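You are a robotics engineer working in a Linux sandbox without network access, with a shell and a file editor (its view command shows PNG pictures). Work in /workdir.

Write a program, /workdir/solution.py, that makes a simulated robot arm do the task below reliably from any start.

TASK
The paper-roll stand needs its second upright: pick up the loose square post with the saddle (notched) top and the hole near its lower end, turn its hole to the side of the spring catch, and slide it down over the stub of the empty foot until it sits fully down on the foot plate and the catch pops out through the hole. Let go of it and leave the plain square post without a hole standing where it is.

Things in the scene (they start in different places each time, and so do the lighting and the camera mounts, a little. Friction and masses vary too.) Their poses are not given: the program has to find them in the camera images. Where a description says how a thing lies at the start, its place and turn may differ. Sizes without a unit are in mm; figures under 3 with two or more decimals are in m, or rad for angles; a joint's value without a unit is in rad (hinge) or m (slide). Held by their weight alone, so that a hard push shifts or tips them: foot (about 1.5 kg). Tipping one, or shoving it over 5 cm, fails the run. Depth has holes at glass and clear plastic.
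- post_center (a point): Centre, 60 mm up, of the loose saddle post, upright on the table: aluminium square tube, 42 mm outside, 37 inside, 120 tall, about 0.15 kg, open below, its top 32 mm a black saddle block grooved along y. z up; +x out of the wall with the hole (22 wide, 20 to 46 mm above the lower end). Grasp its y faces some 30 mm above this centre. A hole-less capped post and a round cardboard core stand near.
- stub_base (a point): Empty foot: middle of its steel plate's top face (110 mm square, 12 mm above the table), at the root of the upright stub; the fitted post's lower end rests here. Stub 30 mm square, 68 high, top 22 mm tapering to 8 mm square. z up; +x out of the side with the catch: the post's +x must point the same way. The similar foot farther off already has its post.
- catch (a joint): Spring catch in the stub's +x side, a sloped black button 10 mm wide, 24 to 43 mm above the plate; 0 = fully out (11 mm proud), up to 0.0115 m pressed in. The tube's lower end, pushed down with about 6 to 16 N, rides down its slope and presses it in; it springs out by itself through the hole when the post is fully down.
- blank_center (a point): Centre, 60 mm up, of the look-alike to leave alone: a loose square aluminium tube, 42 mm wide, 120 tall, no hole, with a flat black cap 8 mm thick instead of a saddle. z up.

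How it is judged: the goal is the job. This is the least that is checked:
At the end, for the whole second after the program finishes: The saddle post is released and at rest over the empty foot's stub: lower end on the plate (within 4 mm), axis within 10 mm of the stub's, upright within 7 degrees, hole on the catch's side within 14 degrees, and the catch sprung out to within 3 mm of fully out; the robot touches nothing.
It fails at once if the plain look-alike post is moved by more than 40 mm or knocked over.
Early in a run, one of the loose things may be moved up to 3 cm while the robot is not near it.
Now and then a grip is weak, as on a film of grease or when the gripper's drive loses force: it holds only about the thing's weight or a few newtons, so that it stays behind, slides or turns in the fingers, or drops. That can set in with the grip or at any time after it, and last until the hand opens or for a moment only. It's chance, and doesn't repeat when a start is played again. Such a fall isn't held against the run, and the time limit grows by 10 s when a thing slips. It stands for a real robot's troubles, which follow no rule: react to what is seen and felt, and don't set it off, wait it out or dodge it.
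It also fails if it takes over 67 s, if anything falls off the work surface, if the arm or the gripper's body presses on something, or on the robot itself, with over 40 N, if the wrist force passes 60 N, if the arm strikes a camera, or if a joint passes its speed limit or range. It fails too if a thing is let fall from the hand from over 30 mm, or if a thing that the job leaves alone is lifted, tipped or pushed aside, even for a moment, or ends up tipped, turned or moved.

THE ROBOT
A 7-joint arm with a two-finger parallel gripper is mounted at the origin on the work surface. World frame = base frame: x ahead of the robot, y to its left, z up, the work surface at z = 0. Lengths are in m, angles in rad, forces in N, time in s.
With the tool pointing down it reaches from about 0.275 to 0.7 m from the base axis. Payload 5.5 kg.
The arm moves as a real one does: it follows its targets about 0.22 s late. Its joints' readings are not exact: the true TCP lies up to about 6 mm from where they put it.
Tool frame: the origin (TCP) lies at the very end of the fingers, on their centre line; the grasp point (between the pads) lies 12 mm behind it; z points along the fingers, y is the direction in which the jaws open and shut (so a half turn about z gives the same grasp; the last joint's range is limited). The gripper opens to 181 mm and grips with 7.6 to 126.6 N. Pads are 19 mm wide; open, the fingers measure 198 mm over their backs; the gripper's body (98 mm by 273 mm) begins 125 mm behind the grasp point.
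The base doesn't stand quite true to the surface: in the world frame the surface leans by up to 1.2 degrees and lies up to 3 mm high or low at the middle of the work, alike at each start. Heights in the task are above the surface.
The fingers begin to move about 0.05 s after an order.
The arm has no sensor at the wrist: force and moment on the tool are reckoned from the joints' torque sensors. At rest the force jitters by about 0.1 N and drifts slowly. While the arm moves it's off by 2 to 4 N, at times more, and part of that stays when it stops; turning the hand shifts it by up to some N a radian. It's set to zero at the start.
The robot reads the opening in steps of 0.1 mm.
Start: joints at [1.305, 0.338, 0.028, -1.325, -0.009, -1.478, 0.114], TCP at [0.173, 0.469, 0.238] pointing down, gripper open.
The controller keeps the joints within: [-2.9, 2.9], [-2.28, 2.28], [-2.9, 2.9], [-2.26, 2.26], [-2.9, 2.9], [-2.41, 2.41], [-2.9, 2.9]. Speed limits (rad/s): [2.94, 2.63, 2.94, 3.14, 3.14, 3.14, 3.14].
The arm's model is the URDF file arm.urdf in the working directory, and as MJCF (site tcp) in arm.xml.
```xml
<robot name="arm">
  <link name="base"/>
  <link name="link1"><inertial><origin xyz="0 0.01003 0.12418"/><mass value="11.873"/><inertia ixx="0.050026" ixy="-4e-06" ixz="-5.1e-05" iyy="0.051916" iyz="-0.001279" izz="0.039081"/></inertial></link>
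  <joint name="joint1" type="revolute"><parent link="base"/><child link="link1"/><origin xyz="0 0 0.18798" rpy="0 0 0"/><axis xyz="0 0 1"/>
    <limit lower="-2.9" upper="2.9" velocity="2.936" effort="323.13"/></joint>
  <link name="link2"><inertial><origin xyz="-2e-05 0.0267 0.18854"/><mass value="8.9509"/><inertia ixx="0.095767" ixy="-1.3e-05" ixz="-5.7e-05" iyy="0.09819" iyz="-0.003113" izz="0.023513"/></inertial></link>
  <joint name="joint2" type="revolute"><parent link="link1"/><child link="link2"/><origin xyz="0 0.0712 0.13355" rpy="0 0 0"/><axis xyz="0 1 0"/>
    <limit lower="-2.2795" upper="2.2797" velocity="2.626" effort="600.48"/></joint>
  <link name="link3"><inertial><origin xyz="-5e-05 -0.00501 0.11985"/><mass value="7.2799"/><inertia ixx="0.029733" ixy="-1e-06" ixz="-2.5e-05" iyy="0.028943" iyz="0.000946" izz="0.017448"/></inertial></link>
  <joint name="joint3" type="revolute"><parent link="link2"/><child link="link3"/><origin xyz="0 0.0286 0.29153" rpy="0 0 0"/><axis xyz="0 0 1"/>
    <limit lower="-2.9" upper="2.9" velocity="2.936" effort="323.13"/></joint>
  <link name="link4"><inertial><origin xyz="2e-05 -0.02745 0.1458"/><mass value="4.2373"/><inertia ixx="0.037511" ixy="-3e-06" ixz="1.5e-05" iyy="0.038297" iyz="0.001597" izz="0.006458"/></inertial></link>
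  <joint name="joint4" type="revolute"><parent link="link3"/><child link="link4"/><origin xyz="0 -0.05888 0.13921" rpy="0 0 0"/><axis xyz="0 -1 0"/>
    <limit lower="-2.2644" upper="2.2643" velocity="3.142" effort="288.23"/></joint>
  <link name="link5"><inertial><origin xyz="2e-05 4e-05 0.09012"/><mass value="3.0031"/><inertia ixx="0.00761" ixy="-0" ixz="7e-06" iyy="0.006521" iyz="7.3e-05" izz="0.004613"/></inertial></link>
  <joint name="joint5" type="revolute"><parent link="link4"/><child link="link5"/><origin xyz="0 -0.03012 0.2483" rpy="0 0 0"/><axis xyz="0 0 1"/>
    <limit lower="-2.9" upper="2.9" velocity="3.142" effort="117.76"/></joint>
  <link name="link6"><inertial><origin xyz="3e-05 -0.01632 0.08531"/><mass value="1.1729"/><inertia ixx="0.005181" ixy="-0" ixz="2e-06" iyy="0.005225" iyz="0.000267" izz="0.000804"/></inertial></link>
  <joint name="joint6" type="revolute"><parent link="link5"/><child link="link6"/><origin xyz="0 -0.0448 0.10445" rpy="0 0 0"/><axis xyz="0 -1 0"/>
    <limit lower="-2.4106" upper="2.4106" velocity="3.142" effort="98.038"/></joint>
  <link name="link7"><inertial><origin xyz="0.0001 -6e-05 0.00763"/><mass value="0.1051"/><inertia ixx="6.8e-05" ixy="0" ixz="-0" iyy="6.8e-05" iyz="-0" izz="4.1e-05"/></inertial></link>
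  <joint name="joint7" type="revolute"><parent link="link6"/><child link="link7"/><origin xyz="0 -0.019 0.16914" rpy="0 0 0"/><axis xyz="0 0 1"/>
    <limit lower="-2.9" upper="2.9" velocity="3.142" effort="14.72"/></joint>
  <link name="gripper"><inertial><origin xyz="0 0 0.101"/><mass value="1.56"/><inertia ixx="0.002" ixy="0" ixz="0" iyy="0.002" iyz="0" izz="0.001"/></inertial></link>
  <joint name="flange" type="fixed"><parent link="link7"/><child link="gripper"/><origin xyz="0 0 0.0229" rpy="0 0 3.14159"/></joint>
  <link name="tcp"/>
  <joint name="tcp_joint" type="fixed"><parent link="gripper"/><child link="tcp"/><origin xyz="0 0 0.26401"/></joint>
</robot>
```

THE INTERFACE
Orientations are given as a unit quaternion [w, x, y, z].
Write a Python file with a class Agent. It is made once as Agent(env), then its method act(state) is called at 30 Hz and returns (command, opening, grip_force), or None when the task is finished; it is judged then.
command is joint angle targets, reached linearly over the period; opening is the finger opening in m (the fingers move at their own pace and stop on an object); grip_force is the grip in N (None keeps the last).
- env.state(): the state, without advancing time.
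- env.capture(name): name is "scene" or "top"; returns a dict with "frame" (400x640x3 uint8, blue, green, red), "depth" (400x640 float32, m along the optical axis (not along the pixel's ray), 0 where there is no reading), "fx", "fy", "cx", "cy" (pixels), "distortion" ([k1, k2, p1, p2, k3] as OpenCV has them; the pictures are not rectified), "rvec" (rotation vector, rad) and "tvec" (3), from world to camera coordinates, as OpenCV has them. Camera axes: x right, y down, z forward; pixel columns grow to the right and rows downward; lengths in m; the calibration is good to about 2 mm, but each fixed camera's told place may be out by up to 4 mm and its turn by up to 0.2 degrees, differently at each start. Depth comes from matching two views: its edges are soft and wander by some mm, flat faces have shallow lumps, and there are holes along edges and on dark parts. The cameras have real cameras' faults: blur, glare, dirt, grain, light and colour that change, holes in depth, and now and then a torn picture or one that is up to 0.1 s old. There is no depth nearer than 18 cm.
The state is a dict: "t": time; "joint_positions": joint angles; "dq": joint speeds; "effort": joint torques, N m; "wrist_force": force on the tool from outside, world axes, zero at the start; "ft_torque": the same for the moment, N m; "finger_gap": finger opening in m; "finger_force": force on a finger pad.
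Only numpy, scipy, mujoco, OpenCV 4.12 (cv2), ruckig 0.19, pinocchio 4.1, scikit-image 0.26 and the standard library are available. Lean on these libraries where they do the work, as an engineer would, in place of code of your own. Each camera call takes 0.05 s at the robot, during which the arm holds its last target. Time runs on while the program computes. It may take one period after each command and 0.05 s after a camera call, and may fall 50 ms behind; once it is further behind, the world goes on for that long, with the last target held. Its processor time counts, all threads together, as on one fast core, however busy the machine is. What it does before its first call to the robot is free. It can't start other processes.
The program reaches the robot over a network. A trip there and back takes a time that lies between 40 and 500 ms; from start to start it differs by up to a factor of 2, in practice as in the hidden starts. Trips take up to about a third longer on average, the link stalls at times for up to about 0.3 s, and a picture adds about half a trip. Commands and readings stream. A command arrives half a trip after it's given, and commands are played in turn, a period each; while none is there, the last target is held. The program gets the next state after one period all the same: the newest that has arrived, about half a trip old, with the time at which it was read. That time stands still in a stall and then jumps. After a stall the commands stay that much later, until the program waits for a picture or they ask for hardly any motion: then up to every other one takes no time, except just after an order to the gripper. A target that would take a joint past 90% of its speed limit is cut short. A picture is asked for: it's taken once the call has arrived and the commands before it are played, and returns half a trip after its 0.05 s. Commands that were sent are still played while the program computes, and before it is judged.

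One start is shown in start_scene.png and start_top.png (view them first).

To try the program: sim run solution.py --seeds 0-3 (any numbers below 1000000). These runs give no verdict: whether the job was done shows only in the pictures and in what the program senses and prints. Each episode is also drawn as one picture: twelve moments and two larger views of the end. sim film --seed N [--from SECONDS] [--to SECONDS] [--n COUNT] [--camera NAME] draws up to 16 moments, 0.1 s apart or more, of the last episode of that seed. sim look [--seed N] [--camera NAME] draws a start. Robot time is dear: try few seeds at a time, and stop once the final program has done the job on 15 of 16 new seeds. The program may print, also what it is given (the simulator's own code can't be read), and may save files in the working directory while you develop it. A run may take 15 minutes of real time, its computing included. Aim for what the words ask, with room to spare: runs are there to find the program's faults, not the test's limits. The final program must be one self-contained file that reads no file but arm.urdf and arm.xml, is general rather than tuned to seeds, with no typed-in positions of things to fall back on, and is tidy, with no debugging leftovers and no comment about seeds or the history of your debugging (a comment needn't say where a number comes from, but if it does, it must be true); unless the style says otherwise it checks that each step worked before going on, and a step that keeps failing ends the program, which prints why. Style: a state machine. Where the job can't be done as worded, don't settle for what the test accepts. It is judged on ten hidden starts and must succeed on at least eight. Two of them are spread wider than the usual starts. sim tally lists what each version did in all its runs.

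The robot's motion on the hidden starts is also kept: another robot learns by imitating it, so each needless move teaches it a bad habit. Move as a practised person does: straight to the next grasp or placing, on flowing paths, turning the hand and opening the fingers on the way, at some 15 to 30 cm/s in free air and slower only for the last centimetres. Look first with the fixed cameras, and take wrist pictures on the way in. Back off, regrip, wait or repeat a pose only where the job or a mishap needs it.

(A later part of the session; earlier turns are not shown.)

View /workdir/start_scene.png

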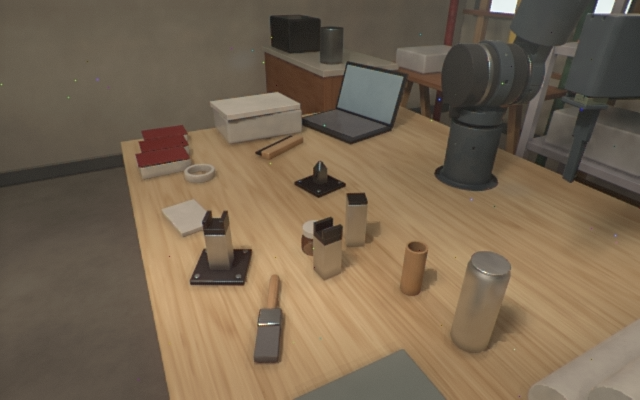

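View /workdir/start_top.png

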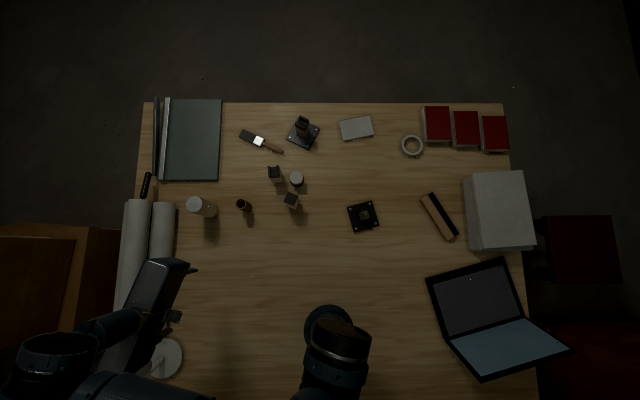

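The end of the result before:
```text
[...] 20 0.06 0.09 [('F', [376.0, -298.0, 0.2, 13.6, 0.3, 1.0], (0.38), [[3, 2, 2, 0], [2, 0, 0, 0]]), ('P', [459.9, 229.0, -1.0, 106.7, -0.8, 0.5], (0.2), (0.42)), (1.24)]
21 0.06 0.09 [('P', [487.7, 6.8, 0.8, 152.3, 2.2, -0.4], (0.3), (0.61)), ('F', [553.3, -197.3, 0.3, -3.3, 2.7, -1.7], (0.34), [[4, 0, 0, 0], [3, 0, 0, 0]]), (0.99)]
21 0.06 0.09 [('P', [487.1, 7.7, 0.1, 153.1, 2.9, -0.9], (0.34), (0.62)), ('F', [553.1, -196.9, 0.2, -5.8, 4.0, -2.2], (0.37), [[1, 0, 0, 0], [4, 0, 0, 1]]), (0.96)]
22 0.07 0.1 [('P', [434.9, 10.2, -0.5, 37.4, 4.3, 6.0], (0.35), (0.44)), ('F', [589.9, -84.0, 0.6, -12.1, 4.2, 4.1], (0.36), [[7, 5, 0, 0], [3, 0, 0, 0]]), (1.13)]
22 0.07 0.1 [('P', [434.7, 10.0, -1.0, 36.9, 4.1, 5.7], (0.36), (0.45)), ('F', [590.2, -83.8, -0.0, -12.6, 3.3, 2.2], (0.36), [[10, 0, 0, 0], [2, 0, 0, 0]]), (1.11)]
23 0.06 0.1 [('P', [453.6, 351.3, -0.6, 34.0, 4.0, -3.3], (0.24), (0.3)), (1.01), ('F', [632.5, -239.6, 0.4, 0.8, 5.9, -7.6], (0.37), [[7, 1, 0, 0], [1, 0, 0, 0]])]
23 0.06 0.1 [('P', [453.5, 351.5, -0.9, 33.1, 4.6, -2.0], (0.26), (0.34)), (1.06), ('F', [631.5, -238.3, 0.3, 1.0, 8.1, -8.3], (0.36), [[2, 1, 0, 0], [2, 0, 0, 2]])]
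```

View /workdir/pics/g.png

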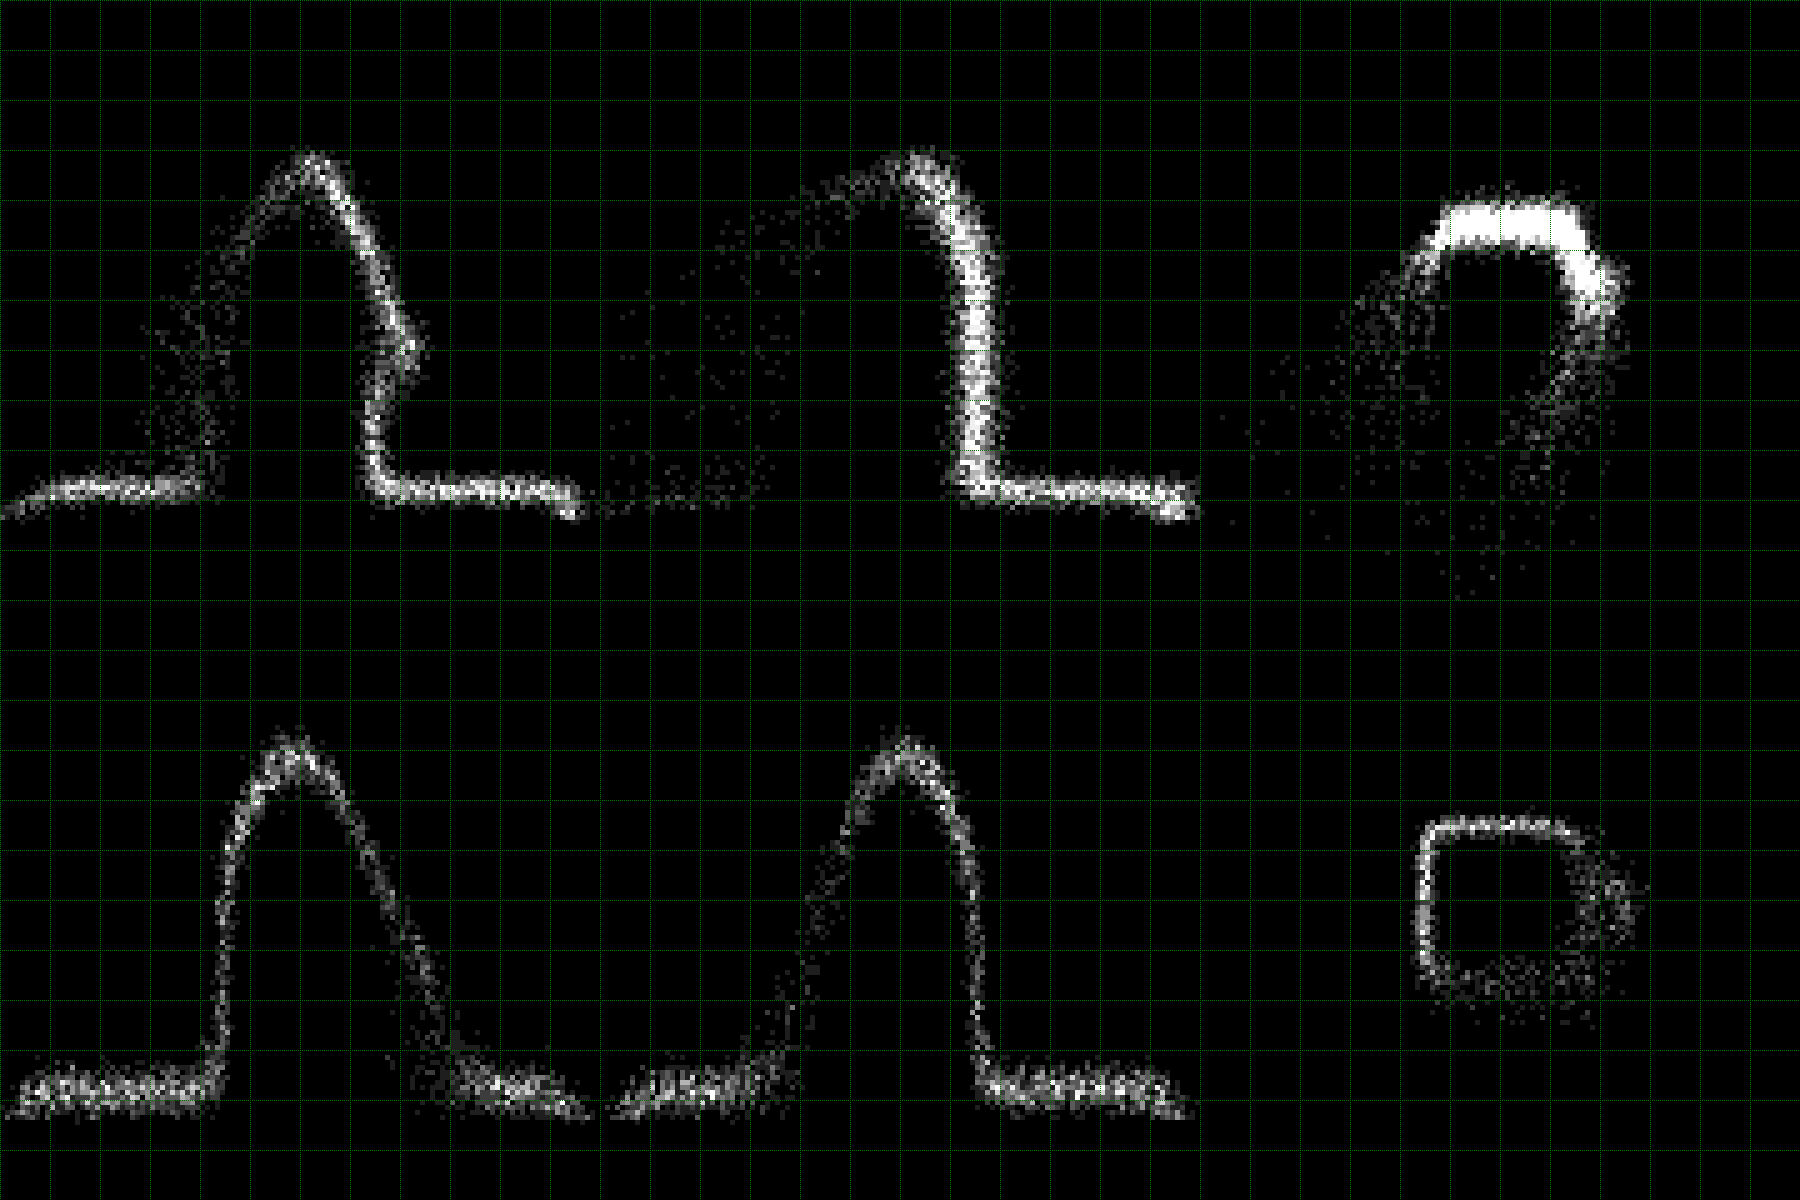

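```bash
cd /workdir; cat > dev/t2.py <<'E'
from common import *
from perc import *
import time
def ring(nx,nz,d): return [(*(rot_z(k*np.pi/2)@(nx,0,nz)),d) for k in range(4)]
PLATE=np.array(ring(1,0,PLATE_HALF)+[(0,0,1,PLATE_H)])
STUB=np.array(ring(1,0,STUB_HALF)+ring(1,.5,STUB_HALF+.5*TAPER_START)+[(0,0,1,STUB_TOP)])
CATCH=np.array([(-1,0,0,0),(1,0,0,.026),(0,1,0,.005),(0,-1,0,.005),(0,0,-1,-.036),(1,0,.69,.015+.69*.055)])
GROUND=np.array([(0,0,1.,0)])
def cast(pl,eye,rays):
    sl=rays@pl[:,:3].T; t=(pl[:,3]-pl[:,:3]@eye)/sl
    a=np.where(sl<0,t,-np.inf); b=np.where(sl>0,t,np.inf).min(-1)
    return np.where(a.max(-1)<b,a.max(-1),np.inf),a.argmax(-1)
def ev(cam,shot,pose,sig,show=None):
    uv,z=cam.project(np.array([[pose[0],pose[1],.042]])); u,v=np.round(uv[0]).astype(int); r=int(.036*cam.K[0,0]/z[0])+2
    w=np.s_[v-r:v+r+1,u-r:u+r+1]; n=2*r+1
    rays=cv2.resize(cam.rays[w],None,fx=3,fy=3)@cam.R.T; D=shot['depth'][w]; G=shot['frame'][w].mean(2)
    blur=lambda a,s:cv2.GaussianBlur(cv2.resize(a.astype(np.float32),(n,n),interpolation=cv2.INTER_AREA),(0,0),s)
    ms=[];gs=[];out=[];cms=[]
    R=rot_z(pose[3]); base=[cast(p,(cam.eye-pose[:3])@R,rays@R) for p in(GROUND,PLATE,STUB)]
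    T=np.array([b[0] for b in base]); lab=np.where(T.argmin(0)==2,2+base[2][1],T.argmin(0)); T=T.min(0)
    for k in range(4):
        R=rot_z(pose[3]+k*np.pi/2); t=cast(CATCH,(cam.eye-pose[:3])@R,rays@R)[0]
        ms.append(blur(np.minimum(t,T),sig)); cms.append(t<T)
    m0=blur(T,sig); gy,gx=np.gradient(m0); slope=np.hypot(gx,gy)
    ok=(D>0)&(D>m0.min()-.03); W=1/np.hypot(.002,.3*slope)
    eo=[];co=[]
    for k in range(4):
        gy,gx=np.gradient(ms[k]); A=np.stack([gx,gy,np.ones_like(gx)],-1)[ok]*W[ok,None]; y=((D-ms[k])*W)[ok]; ww=np.ones(len(y))
        for _ in range(3):
            s=np.linalg.lstsq(A*ww[:,None],y*ww,rcond=None)[0]; e=y-A@s; ww=1/np.sqrt(1+e*e/4)
        eo.append(2*np.log1p(e*e/4).sum())
        l=np.where(cms[k],1,lab); B=np.stack([blur(l==j,.7) for j in np.unique(l)],-1)
        for _ in range(1):
            s=np.linalg.lstsq(B.reshape(n*n,-1),G.ravel(),rcond=None)[0]; I=B@s; gy,gx=np.gradient(I)
            B2=np.dstack([B,gx,gy]).reshape(n*n,-1); s=np.linalg.lstsq(B2,G.ravel(),rcond=None)[0]; e=G.ravel()-B2@s
        co.append(n*n/2*np.log((e*e).mean()))
    if show is not None:
        f=lambda a:cv2.resize(cv2.applyColorMap(np.clip(a,0,255).astype(np.uint8),20),(200,200),interpolation=0)
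        show.append(np.hstack([cv2.resize(shot['frame'][w],(200,200),interpolation=0),f((D-z[0])*1500+100),f((ms[0]-z[0])*1500+100),f((D-ms[0])*(D>0)*8000+128)]))
    return np.array(eo)-eo[0],np.array(co)-co[0],eo[0]/ok.sum()
F=[]
for i in range(len(fs)):
  d=load(i); cams=[Camera(c) for c in d[:2]]
  for k in (0,2):
    cl=[c.cloud(s['depth']) for c,s in zip(cams,d[k:k+2])]; al=np.vstack(cl)
    for b in blobs(al[(al[:,2]>.05)&(al[:,2]<.25)]):
        h=np.percentile(b[:,2],97); u=b[b[:,2]>h-.02]; c=(np.percentile(u[:,:2],5,axis=0)+np.percentile(u[:,:2],95,axis=0))/2
        if .06<h<.09 and c[1]<0 and c[1]>-.42 and np.ptp(b[:,:2],axis=0).max()<.1:
            S,T=[around(p,c,.085,.006,.09) for p in cl]
            y=min(np.arange(-np.pi/4,np.pi/4,np.pi/16),key=lambda y:np.minimum(abs(foot_distance(local(T,[*c,0,y]))),.01).mean())
            v,cost=fit(foot_distance,S,T,[*c,0,y],.001)
            if cost<.6:F.append((i,cams,d[k:k+2],v))
for sig in(.5,.7,.9,1.1,1.4):
    print(sig,np.mean([[ev(c[0],s[0],v[:4],sig)[2],ev(c[1],s[1],v[:4]+[*v[4:],0,0],sig)[2]] for i,c,s,v in F[::3]],0))
sh=[]
for i,c,s,v in F:
    a=ev(c[0],s[0],v[:4],.8,sh);b=ev(c[1],s[1],v[:4]+[*v[4:],0,0],.8,sh)
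    print(i,*[np.round(x[1:]).astype(int) for x in(a[0],b[0],a[1],b[1])])
cv2.imwrite('pics/g.png',np.vstack([np.hstack(sh[j:j+2]) for j in range(0,28,4)]))
E
OMP_NUM_THREADS=1 python dev/t2.py 2>&1 | grep -v Warn
```

View /workdir/pics/g.png

```text
0.5 [0.97523185 0.55794812]
0.7 [0.94245426 0.55456612]
0.9 [0.95427684 0.59295939]
1.1 [1.01106881 0.66892191]
1.4 [1.17141098 0.83843834]
0 [118 182  83] [25 25 16] [301 337 185] [1 0 0]
0 [137 182 100] [11 29 16] [287 312 177] [1 1 0]
1 [86 34 37] [77 71 48] [54  2  0] [4 1 0]
1 [81 46 48] [78 62 52] [47  2  1] [4 2 0]
2 [151 283 139] [43 33 41] [277 275 169] [ 0 10  0]
2 [214 307 174] [20 42 31] [300 316 200] [0 8 0]
3 [80 35 34] [73 70 47] [38  1  1] [12  8  0]
3 [76 32 32] [48 56 22] [39  1  0] [16  4  0]
4 [225 351 183] [47 30 53] [286 294 187] [0 6 0]
4 [252 371 210] [62 33 66] [300 300 204] [0 3 0]
5 [161  89 107] [71 50 48] [171 129  99] [3 6 0]
5 [145  72  78] [77 38 49] [167 122  90] [3 6 0]
6 [87 49 47] [34 49  3] [97 -3  5] [0 2 0]
6 [79 31 31] [53 62 23] [83 -5 -3] [0 2 0]
7 [64 30 34] [53 77 36] [33 17  3] [ 1 -2  0]
7 [84 44 43] [68 79 50] [37 11  3] [ 2 -3  0]
8 [79 24 41] [56 37 29] [230 121 106] [7 2 0]
8 [76 36 44] [49 45 21] [238 143 120] [7 2 0]
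9 [50 34 44] [51 66 19] [21 22  9] [0 0 0]
9 [30 27 32] [38 56 13] [22 20  9] [0 0 0]
10 [171 141 126] [73 26 31] [-3 23 10] [0 4 0]
10 [110 123  91] [59 21 38] [-14  11  -3] [0 2 0]
11 [158 161 112] [30 34 17] [324 319 205] [-1  5  0]
11 [190 209 151] [36 40 14] [324 325 198] [-1  7  0]
12 [81 59 47] [48 42 34] [ 7 25 15] [0 0 0]
12 [84 89 55] [49 41 38] [ 3 24 11] [0 0 0]
13 [90 53 58] [72 57 46] [60 13  5] [1 0 0]
13 [84 64 68] [54 62 44] [60 17  7] [0 1 0]
14 [109  90  69] [59 53 44] [101  36  29] [3 4 0]
14 [93 59 39] [40 65 33] [85 36 24] [3 5 0]
15 [115  79  66] [63 57 40] [24 24 10] [11 14  0]
15 [104  99  66] [73 69 43] [31 36 15] [12 12  0]
16 [82 40 25] [58 44 45] [-145 -205 -205] [0 3 0]
16 [109  67  59] [59 48 50] [-153 -211 -211] [-1  4  0]
17 [79 43 48] [67 59 49] [100  -7  -7] [0 3 0]
17 [162  85  77] [57 50 41] [105  -1  -1] [1 3 0]
18 [40 43 41] [77 64 39] [54 22  4] [1 2 0]
18 [49 61 56] [83 66 60] [58 21  4] [1 1 0]
19 [135 102 101] [63 39 43] [27 51 29] [ 2 -1  0]
19 [130  76  78] [65 56 45] [21 43 24] [ 1 -1  0]
20 [39 24 27] [50 79 34] [-14  -8 -10] [3 0 0]
20 [40 10 13] [71 61 46] [-13  -9 -10] [-2 -3 -3]
21 [73 54 30] [64 53 45] [76 43 27] [1 0 0]
21 [81 78 45] [54 54 27] [72 45 26] [0 0 0]
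22 [231 305 182] [62 41 66] [235 219 153] [0 1 0]
22 [213 286 148] [61 36 51] [221 185 132] [0 1 0]
23 [136 134 100] [37 33 19] [306 315 236] [2 8 0]
23 [104 109  64] [24 38 11] [303 322 236] [ 2 13  0]
```

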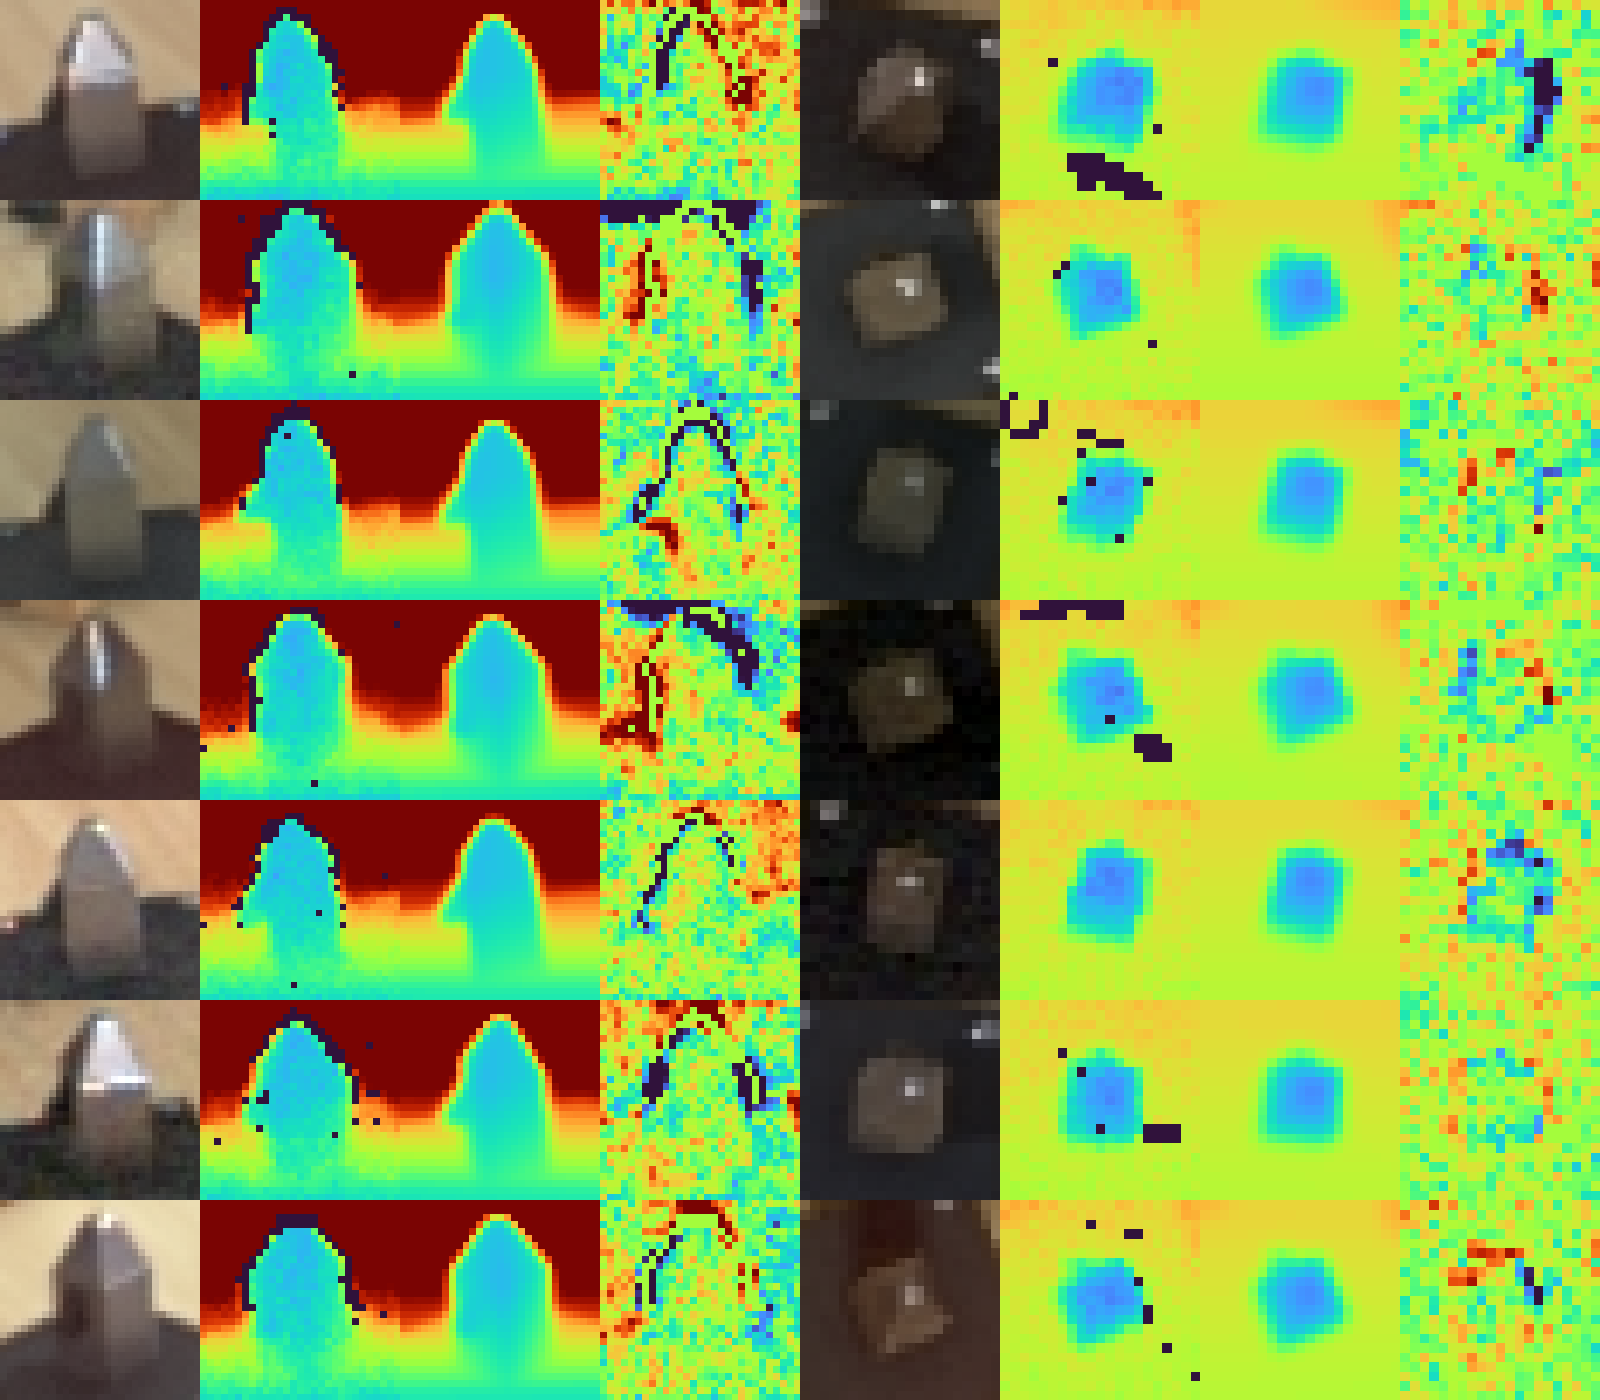

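```bash
cd /workdir; cat > dev/exp.py <<'E'
import sys; sys.path.insert(0,'/workdir/dev')
from perc import *
import mujoco,pickle,time,os
m=mujoco.MjModel.from_xml_path('arm.xml'); D=mujoco.MjData(m)
def fk(q):
    D.qpos[:]=q; mujoco.mj_kinematics(m,D); mujoco.mj_comPos(m,D); return D.site_xpos[0].copy(),D.site_xmat[0].reshape(3,3).copy()
def ik(q,p,R):
    q=q.copy(); J=np.zeros((6,7))
    for _ in range(3):
        a,b=fk(q); mujoco.mj_jacSite(m,D,J[:3],J[3:],0)
        e=np.r_[p-a,Rotation.from_matrix(R@b.T).as_rotvec()]; Jp=np.linalg.pinv(J); q+=Jp@e
    return q
class Agent:
    def __init__(s,env): s.env=env; s.g=s.run(); s.log=[]; s.shots=[]
    def act(s,st):
        s.st=st; c=next(s.g,None)
        if c is None: pickle.dump((s.log,s.shots,s.info),open('/workdir/data/e%d.pkl'%(time.time()*1000),'wb'))
        else: s.log.append((st,s.x.copy(),c,s.tag))
        return c
    def move(s,x,T,tag=''):
        x0=s.x.copy(); n=int(T*30); s.tag=tag
        for i in range(1,n+1):
            u=i/n; s.x=x0+(np.array(x)-x0)*(u**3*(10-15*u+6*u*u) if tag!='press' else u)
            s.q=ik(s.q,s.R@s.x[:3]+s.o,s.R@rot_z(s.x[3])@np.diag([1,-1,-1])); yield s.q,s.op,s.f
    def snap(s):
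        c=s.env.capture('scene'); s.shots.append((c,s.env.state(),s.x.copy()))
    def run(s):
        d=[s.env.capture(n) for n in('scene','top')]; cams=[Camera(c) for c in d]
        cl=[c.cloud(x['depth']) for c,x in zip(cams,d)]; al=np.vstack(cl)
        s.R,s.o=surface_frame((cams[0].plane+cams[1].plane)/2)
        for b in blobs(al[(al[:,2]>.05)&(al[:,2]<.25)]):
            h=np.percentile(b[:,2],97); u=b[b[:,2]>h-.02]; c=(np.percentile(u[:,:2],5,axis=0)+np.percentile(u[:,:2],95,axis=0))/2
            if .108<h<.145 and np.ptp(b[:,:2],axis=0).max()<.1:
                S,T=[around(p,c,.038,.05,.145) for p in cl]; rs=[]
                for f,ys in((saddle_distance,np.arange(0,np.pi,np.pi/12)),(capped_distance,np.arange(0,np.pi/2,np.pi/12))):
                    y=min(ys,key=lambda y:np.minimum(abs(f(local(np.vstack([S,T]),[*c,h-.12,y]))),.006).mean())
                    rs.append(fit(f,S,T,[*c,h-.12,y]))
                if rs[0][1]<rs[1][1] and rs[0][0][2]<.006: P=rs[0][0]
        s.q=np.array(s.st['joint_positions']); p,R=fk(s.q); y0=np.arctan2(R[1,0],R[0,0]); print(y0,P); s.info=(d,P,s.R,s.o)
        s.x=np.r_[s.R.T@(p-s.o),y0]; s.op=.075; s.f=20
        y=y0-.8+wrap(P[3]-y0+.8,np.pi)
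        yield from s.move([*P[:2],.2,y],2); yield from s.move([*P[:2],.15,y],.6); yield from s.move(s.x,.4); s.snap()
        S=around(cams[0].cloud(s.shots[-1][0]['depth']),P,.06,.05,.13)
        P2=fit(saddle_distance,S,S[:0],P[:4])[0]; print(P2-P)
        if np.hypot(*(P2-P)[:2])>.008: return
        yield from s.move([*P[:2],.078,y],1); yield from s.move(s.x,.3); s.snap()
        s.op=0; yield from s.move(s.x,1.2,'close'); s.snap()
        yield from s.move(s.x-[0,0,.008,0],2,'press'); yield from s.move(s.x,.6,'hold')
        s.op=.075; yield from s.move(s.x,.8,'open')
E
sim run dev/exp.py --seeds 0-2
cat > dev/t3.py <<'E'
from common import *
from exp import *
ims=[];ro=[]
for f in sorted(glob.glob('data/e*.pkl')):
    log,shots,(d,P,R,o)=pickle.load(open(f,'rb')); cam=Camera(d[0]); print(f)
    for st,x,c,tag in log[::3]:
        if tag and len(ims)<2: print(tag,round(st['t'],2),np.round(x[2]*1e3,1),np.round((R.T@(fk(st['joint_positions'])[0]-o)-x[:3])*1e3,1),np.round(st['wrist_force'],1),round(st['finger_gap'],4),round(st['finger_force'],1))
    row=[]
    for c,st,x in shots[:2]:
        u,v=cam.project(np.array([x[:3]]))[0][0].astype(int); row.append(cv2.resize(np.pad(c['frame'],((100,100),(0,0),(0,0)))[v:v+160,u-60:u+60],None,fx=3.5,fy=3.5,interpolation=2))
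    c,st,x=shots[0]; L=local(cam.cloud(c['depth']),x); L=L[(abs(L[:,0])<.06)&(abs(L[:,1])<.15)&(L[:,2]>-.06)&(L[:,2]<.2)]
    for a,w in((0,240),(1,600)):
        I=np.zeros((560,w,3),np.uint8); I[::20]=(0,70,0); I[:,::20]=(0,70,0); I[440]=I[:,w//2]=(0,0,200); I[(440-L[:,2]*2000).astype(int).clip(0,559),(w/2+L[:,a]*2000).astype(int).clip(0,w-1)]=255; row.append(I)
    ims.append(np.hstack(row))
cv2.imwrite('pics/g.png',np.vstack(ims))
E
python dev/t3.py
```

View /workdir/pics/g.png

```text
seed 0: ran (12.2 s, 0.1 s of it while the program computed)
  peaks (forces smoothed over 0.04 s; joint_speed as a share of its limit): {'wrist_N': 40.77, 'joint_speed': 0.42}
  printed:
    1.218056216634336 [ 4.33992398e-01  1.54485939e-01 -5.05453861e-04  1.70840904e+00
      7.81532102e-03  1.30782284e-03]
    [ 5.93491887e-04 -3.26363350e-04  5.13582269e-05 -1.45401054e-02
     -7.81532102e-03 -1.30782284e-03]
seed 1: stopped at 5.29 s: the force at the wrist passed 60 N (5.29 s, 0.13 s of it while the program computed)
  peaks (forces smoothed over 0.04 s; joint_speed as a share of its limit): {'wrist_N': 65.56, 'joint_speed': 0.34}
  printed:
    1.218058306489501 [ 6.53054621e-01  1.61563021e-01  3.58437259e-04  2.21147744e+00
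     -3.70467976e-03  5.86498931e-03]
    [-0.00026946 -0.00057555  0.00076026  0.00954613  0.00370468 -0.00586499]
seed 2: ran (12.74 s, 0.11 s of it while the program computed)
  peaks (forces smoothed over 0.04 s; joint_speed as a share of its limit): {'wrist_N': 43.82, 'joint_speed': 0.34}
  printed:
    1.2180600589546258 [ 5.43477280e-01  3.21142919e-01  4.25060735e-04  1.71371541e+00
      5.86856986e-03 -3.53153172e-04]
    [ 8.70907195e-05 -2.06664220e-04 -1.72778199e-04 -3.65494186e-03
     -5.86856986e-03  3.53153172e-04]
seed 0 drawn, picture: /workdir/pics/film_27_0.png
seed 1 drawn, picture: /workdir/pics/film_27_1.png
seed 2 drawn, picture: /workdir/pics/film_27_2.png
3 run
data/e1799214493468.pkl
close 5.64 78.0 [-0.5 -0.4  4.7] [0.1 0.4 0.4] 0.075 0.0
close 6.21 78.0 [0.2 0.1 0.4] [ 0.  -0.5  1.9] 0.075 0.0
close 6.31 78.0 [0.2 0.1 0.4] [ 0.2 -0.6  1.9] 0.075 0.0
close 6.41 78.0 [0. 0. 0.] [ 0.2 -0.5  1.4] 0.075 0.0
close 6.51 78.0 [-0.  -0.  -0.2] [-0.6 -0.6  1.3] 0.0646 0.0
close 6.61 78.0 [ 0.   0.  -0.2] [-0.6  0.3  1.7] 0.0444 0.3
close 6.71 78.0 [ 0.   0.  -0.2] [-0.7 -0.7  1.7] 0.0419 20.0
close 6.81 78.0 [ 0.   0.  -0.2] [-0.7 -0.8  1.7] 0.0419 20.0
close 6.91 78.0 [ 0.   0.  -0.2] [-0.7 -0.5  1.6] 0.0419 20.0
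close 7.01 78.0 [ 0.   0.  -0.2] [-0.6 -0.5  1.7] 0.0419 20.0
close 7.11 78.0 [ 0.   0.  -0.2] [-0.7 -0.6  1.7] 0.0419 20.0
close 7.21 78.0 [ 0.   0.  -0.2] [-0.7 -0.6  1.7] 0.0419 20.0
press 7.31 77.9 [ 0.   0.  -0.1] [-0.7 -0.4  1.8] 0.0419 20.0
press 7.87 77.5 [0.  0.  0.3] [-0.9 -0.4  1.7] 0.0419 20.0
press 7.97 77.1 [0.  0.  0.7] [-0.7 -0.5  1.7] 0.0419 20.0
press 8.07 76.7 [0.  0.  1.1] [-0.8 -0.3  1.7] 0.0419 20.0
press 8.17 76.3 [0.  0.  1.5] [-0.8 -0.5  1.7] 0.0419 20.0
press 8.27 75.9 [0.  0.  1.9] [-0.5 -0.1  2.4] 0.0419 20.0
press 8.37 75.5 [0.1 0.  2.2] [-0.3  0.5 15.6] 0.0419 20.0
press 8.47 75.1 [0.1 0.1 2.6] [-0.4  0.  19.9] 0.0419 20.0
press 8.57 74.7 [0.3 0.1 2.9] [-1.9 -0.4 25.4] 0.0419 20.0
press 8.67 74.3 [0.4 0.1 3.3] [-3.5  0.1 30.4] 0.0419 20.0
press 8.77 73.9 [0.4 0.1 3.6] [-4.7 -0.6 35.3] 0.0419 20.0
press 8.87 73.5 [0.5 0.1 3.9] [-4.8 -0.5 41.1] 0.0419 20.0
press 8.97 73.1 [0.6 0.1 4.2] [-5.1 -0.6 40.5] 0.0419 20.0
press 9.07 72.7 [0.6 0.1 4.4] [-5.9 -0.8 41.8] 0.0419 20.0
press 9.17 72.3 [0.6 0.1 4.6] [-6.8 -1.2 43.7] 0.0419 20.0
press 9.27 71.9 [0.6 0.1 4.8] [-7.1 -1.2 42.4] 0.0419 20.0
press 9.37 71.5 [0.6 0.1 4.8] [-7.2 -0.7 40.7] 0.0419 20.0
press 9.47 71.1 [0.6 0.1 4.6] [-6.7 -1.  41.6] 0.0419 20.0
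press 9.57 70.7 [0.6 0.1 4.5] [-7.7 -1.5 41. ] 0.0419 20.0
press 9.67 70.3 [0.6 0.1 4.6] [-7.6 -1.  41.9] 0.0419 20.0
hold 9.77 70.0 [0.6 0.1 4.5] [-7.5 -0.8 41.8] 0.0419 20.0
hold 9.87 70.0 [0.6 0.1 4.1] [-7.5 -0.5 42.8] 0.0419 20.0
hold 9.97 70.0 [0.6 0.  3.7] [-8.1 -1.2 41.1] 0.0419 20.0
hold 10.07 70.0 [0.5 0.1 3.3] [-7.1 -1.6 41.8] 0.0419 20.0
hold 10.17 70.0 [0.5 0.1 2.9] [-6.6 -1.4 41.7] 0.0419 20.0
hold 10.27 70.0 [0.5 0.1 2.6] [-6.6 -1.6 41.7] 0.0419 20.0
open 10.37 70.0 [0.5 0.1 2.6] [-7.2 -1.5 43. ] 0.0419 20.0
open 10.47 70.0 [0.5 0.1 2.6] [-7.4 -1.7 43. ] 0.0419 20.0
open 10.57 70.0 [0.5 0.1 2.6] [-7.3 -1.6 42.9] 0.0419 20.0
open 10.67 70.0 [0.6 0.1 2.6] [-7.3 -1.6 42.9] 0.0419 20.0
open 10.77 70.0 [0.4 0.1 1.2] [ 0.2 -1.7 -1.3] 0.0508 0.0
open 10.87 70.0 [-0.5 -0.5 -0.3] [-0.4 -2.  -0.9] 0.0694 0.0
open 10.97 70.0 [-0.6 -0.5 -0.6] [ 0.1 -2.3 -0.8] 0.0744 0.0
open 11.07 70.0 [-0.6 -0.5 -0.6] [ 0.2 -2.6 -0.7] 0.0749 0.0
data/e1799214493725.pkl
close 5.38 78.0 [-0.6 -0.1  2.3] [-3.3  1.2 -0.9] 0.075 0.0
close 5.83 78.0 [0.2 0.4 0.5] [-3.   0.  -0.9] 0.075 0.0
close 5.93 78.0 [0.  0.3 0.1] [-2.6 -0.3 -1. ] 0.075 0.0
close 6.03 78.0 [-0.   0.2 -0. ] [-1.3  0.  -0.3] 0.0715 0.1
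close 6.13 78.0 [-0.   0.2 -0.1] [-2.1  0.1 -0.7] 0.0531 0.2
close 6.23 78.0 [-0.   0.2 -0.1] [-2.8 -0.6 -1.8] 0.0421 19.9
close 6.33 78.0 [-0.   0.2 -0.1] [-2.4 -0.4 -2.1] 0.0421 19.9
close 6.43 78.0 [-0.   0.2 -0.1] [-2.5 -0.4 -1.9] 0.0421 19.9
close 6.53 78.0 [-0.   0.2 -0.1] [-2.4 -0.4 -1.9] 0.0421 19.9
close 6.63 78.0 [-0.   0.2 -0.1] [-2.6 -0.2 -1.9] 0.0421 19.9
close 6.73 78.0 [-0.   0.2 -0.1] [-2.4 -0.4 -1.8] 0.0421 19.9
close 6.83 78.0 [-0.   0.2 -0.1] [-2.8 -0.2 -1.9] 0.0421 19.9
press 6.93 77.9 [-0.   0.2  0.1] [-2.5 -0.3 -1.9] 0.0421 19.9
press 7.39 77.5 [-0.   0.2  0.5] [-2.5 -0.4 -2. ] 0.0421 19.9
press 7.49 77.1 [-0.   0.2  0.9] [-2.5 -0.3 -2. ] 0.0421 19.9
press 7.59 76.7 [-0.   0.2  1.3] [-2.4 -0.3 -2.1] 0.0421 19.9
press 7.69 76.3 [-0.   0.2  1.7] [-2.2 -0.1 -2.1] 0.0421 19.9
press 7.79 75.9 [-0.   0.2  2. ] [-1.6  0.1 -1.6] 0.0421 19.9
press 7.89 75.5 [0.1 0.1 2.3] [-1.7 -0.6 12.3] 0.0421 19.9
press 7.99 75.1 [0.5 0.  2.4] [-1.5 -0.1 16. ] 0.042 19.9
press 8.09 74.7 [1.  0.2 2.6] [ 0.2  1.8 19.5] 0.0419 19.9
press 8.19 74.3 [1.3 0.3 2.8] [-0.   1.5 23.5] 0.0419 20.0
press 8.29 73.9 [1.6 0.4 3. ] [-1.1  1.8 29.9] 0.0419 20.0
press 8.39 73.5 [1.7 0.4 3.3] [-2.9  1.2 39.2] 0.0419 20.0
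press 8.49 73.1 [1.8 0.4 3.6] [-3.4  1.1 40. ] 0.0419 20.0
press 8.59 72.7 [1.8 0.3 3.6] [-3.2  1.8 39.2] 0.0419 20.0
press 8.69 72.3 [1.8 0.3 3.5] [-3.5  1.8 37.9] 0.0419 20.0
press 8.79 71.9 [1.8 0.3 3.5] [-2.7  1.1 37.4] 0.0419 20.0
press 8.89 71.5 [1.7 0.3 3.5] [-2.6  1.  37. ] 0.0419 20.0
press 8.99 71.1 [1.8 0.3 3.5] [-3.1  1.  37.7] 0.0419 20.0
press 9.09 70.7 [1.8 0.2 3.5] [-4.   0.9 37. ] 0.0419 20.0
press 9.19 70.3 [1.7 0.3 3.5] [-3.2 -0.8 37.7] 0.0419 20.0
hold 9.29 70.0 [1.7 0.3 3.3] [-2.7 -0.6 37.3] 0.0419 20.0
hold 9.39 70.0 [1.7 0.3 2.9] [-2.7  0.2 37.1] 0.0419 20.0
hold 9.49 70.0 [1.7 0.3 2.5] [-2.8 -0.3 37.3] 0.0419 20.0
hold 9.59 70.0 [1.7 0.3 2.1] [-2.8 -0.3 36.8] 0.0419 20.0
hold 9.69 70.0 [1.7 0.3 1.9] [-3.  -0.9 39.4] 0.0419 20.0
hold 9.79 70.0 [1.7 0.3 1.8] [-3.5 -0.9 40.1] 0.0419 20.0
open 9.89 70.0 [1.7 0.3 1.8] [-3.7 -1.3 41.1] 0.0419 20.0
open 9.99 70.0 [1.7 0.3 1.8] [-3.6 -1.2 40.5] 0.0419 20.0
open 10.09 70.0 [1.7 0.3 1.8] [-3.7 -1.2 40.8] 0.0419 20.0
open 10.19 70.0 [1.1 0.4 1.3] [-2.6 -1.1  1.4] 0.0455 0.0
open 10.29 70.0 [-0.6 -0.3 -0.1] [-3.  -2.3 -1.1] 0.0638 0.0
open 10.39 70.0 [-0.7 -0.4 -0.4] [-2.9 -1.4 -0.8] 0.0736 0.0
open 10.49 70.0 [-0.6 -0.6 -0.4] [-2.9 -1.2 -0.7] 0.0749 0.0
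open 10.59 70.0 [-0.6 -0.7 -0.4] [-2.8 -1.  -0.5] 0.075 0.0
```

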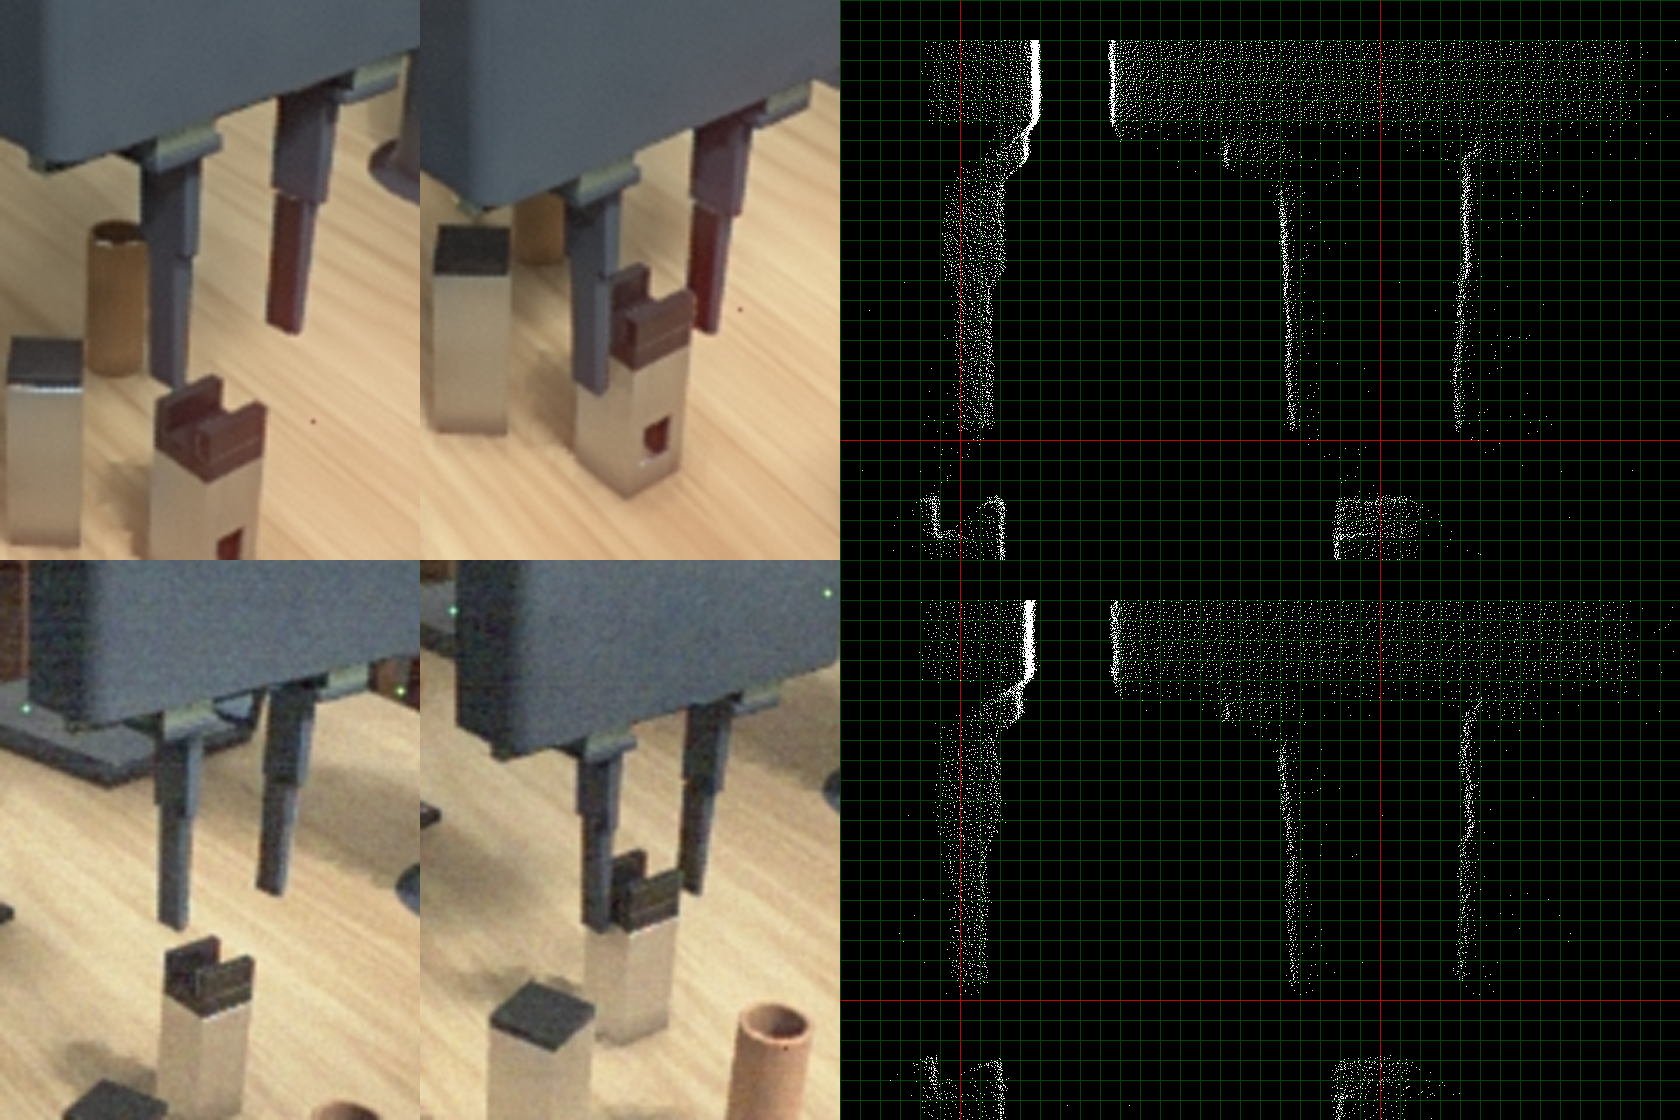

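View /workdir/pics/film_27_1.png

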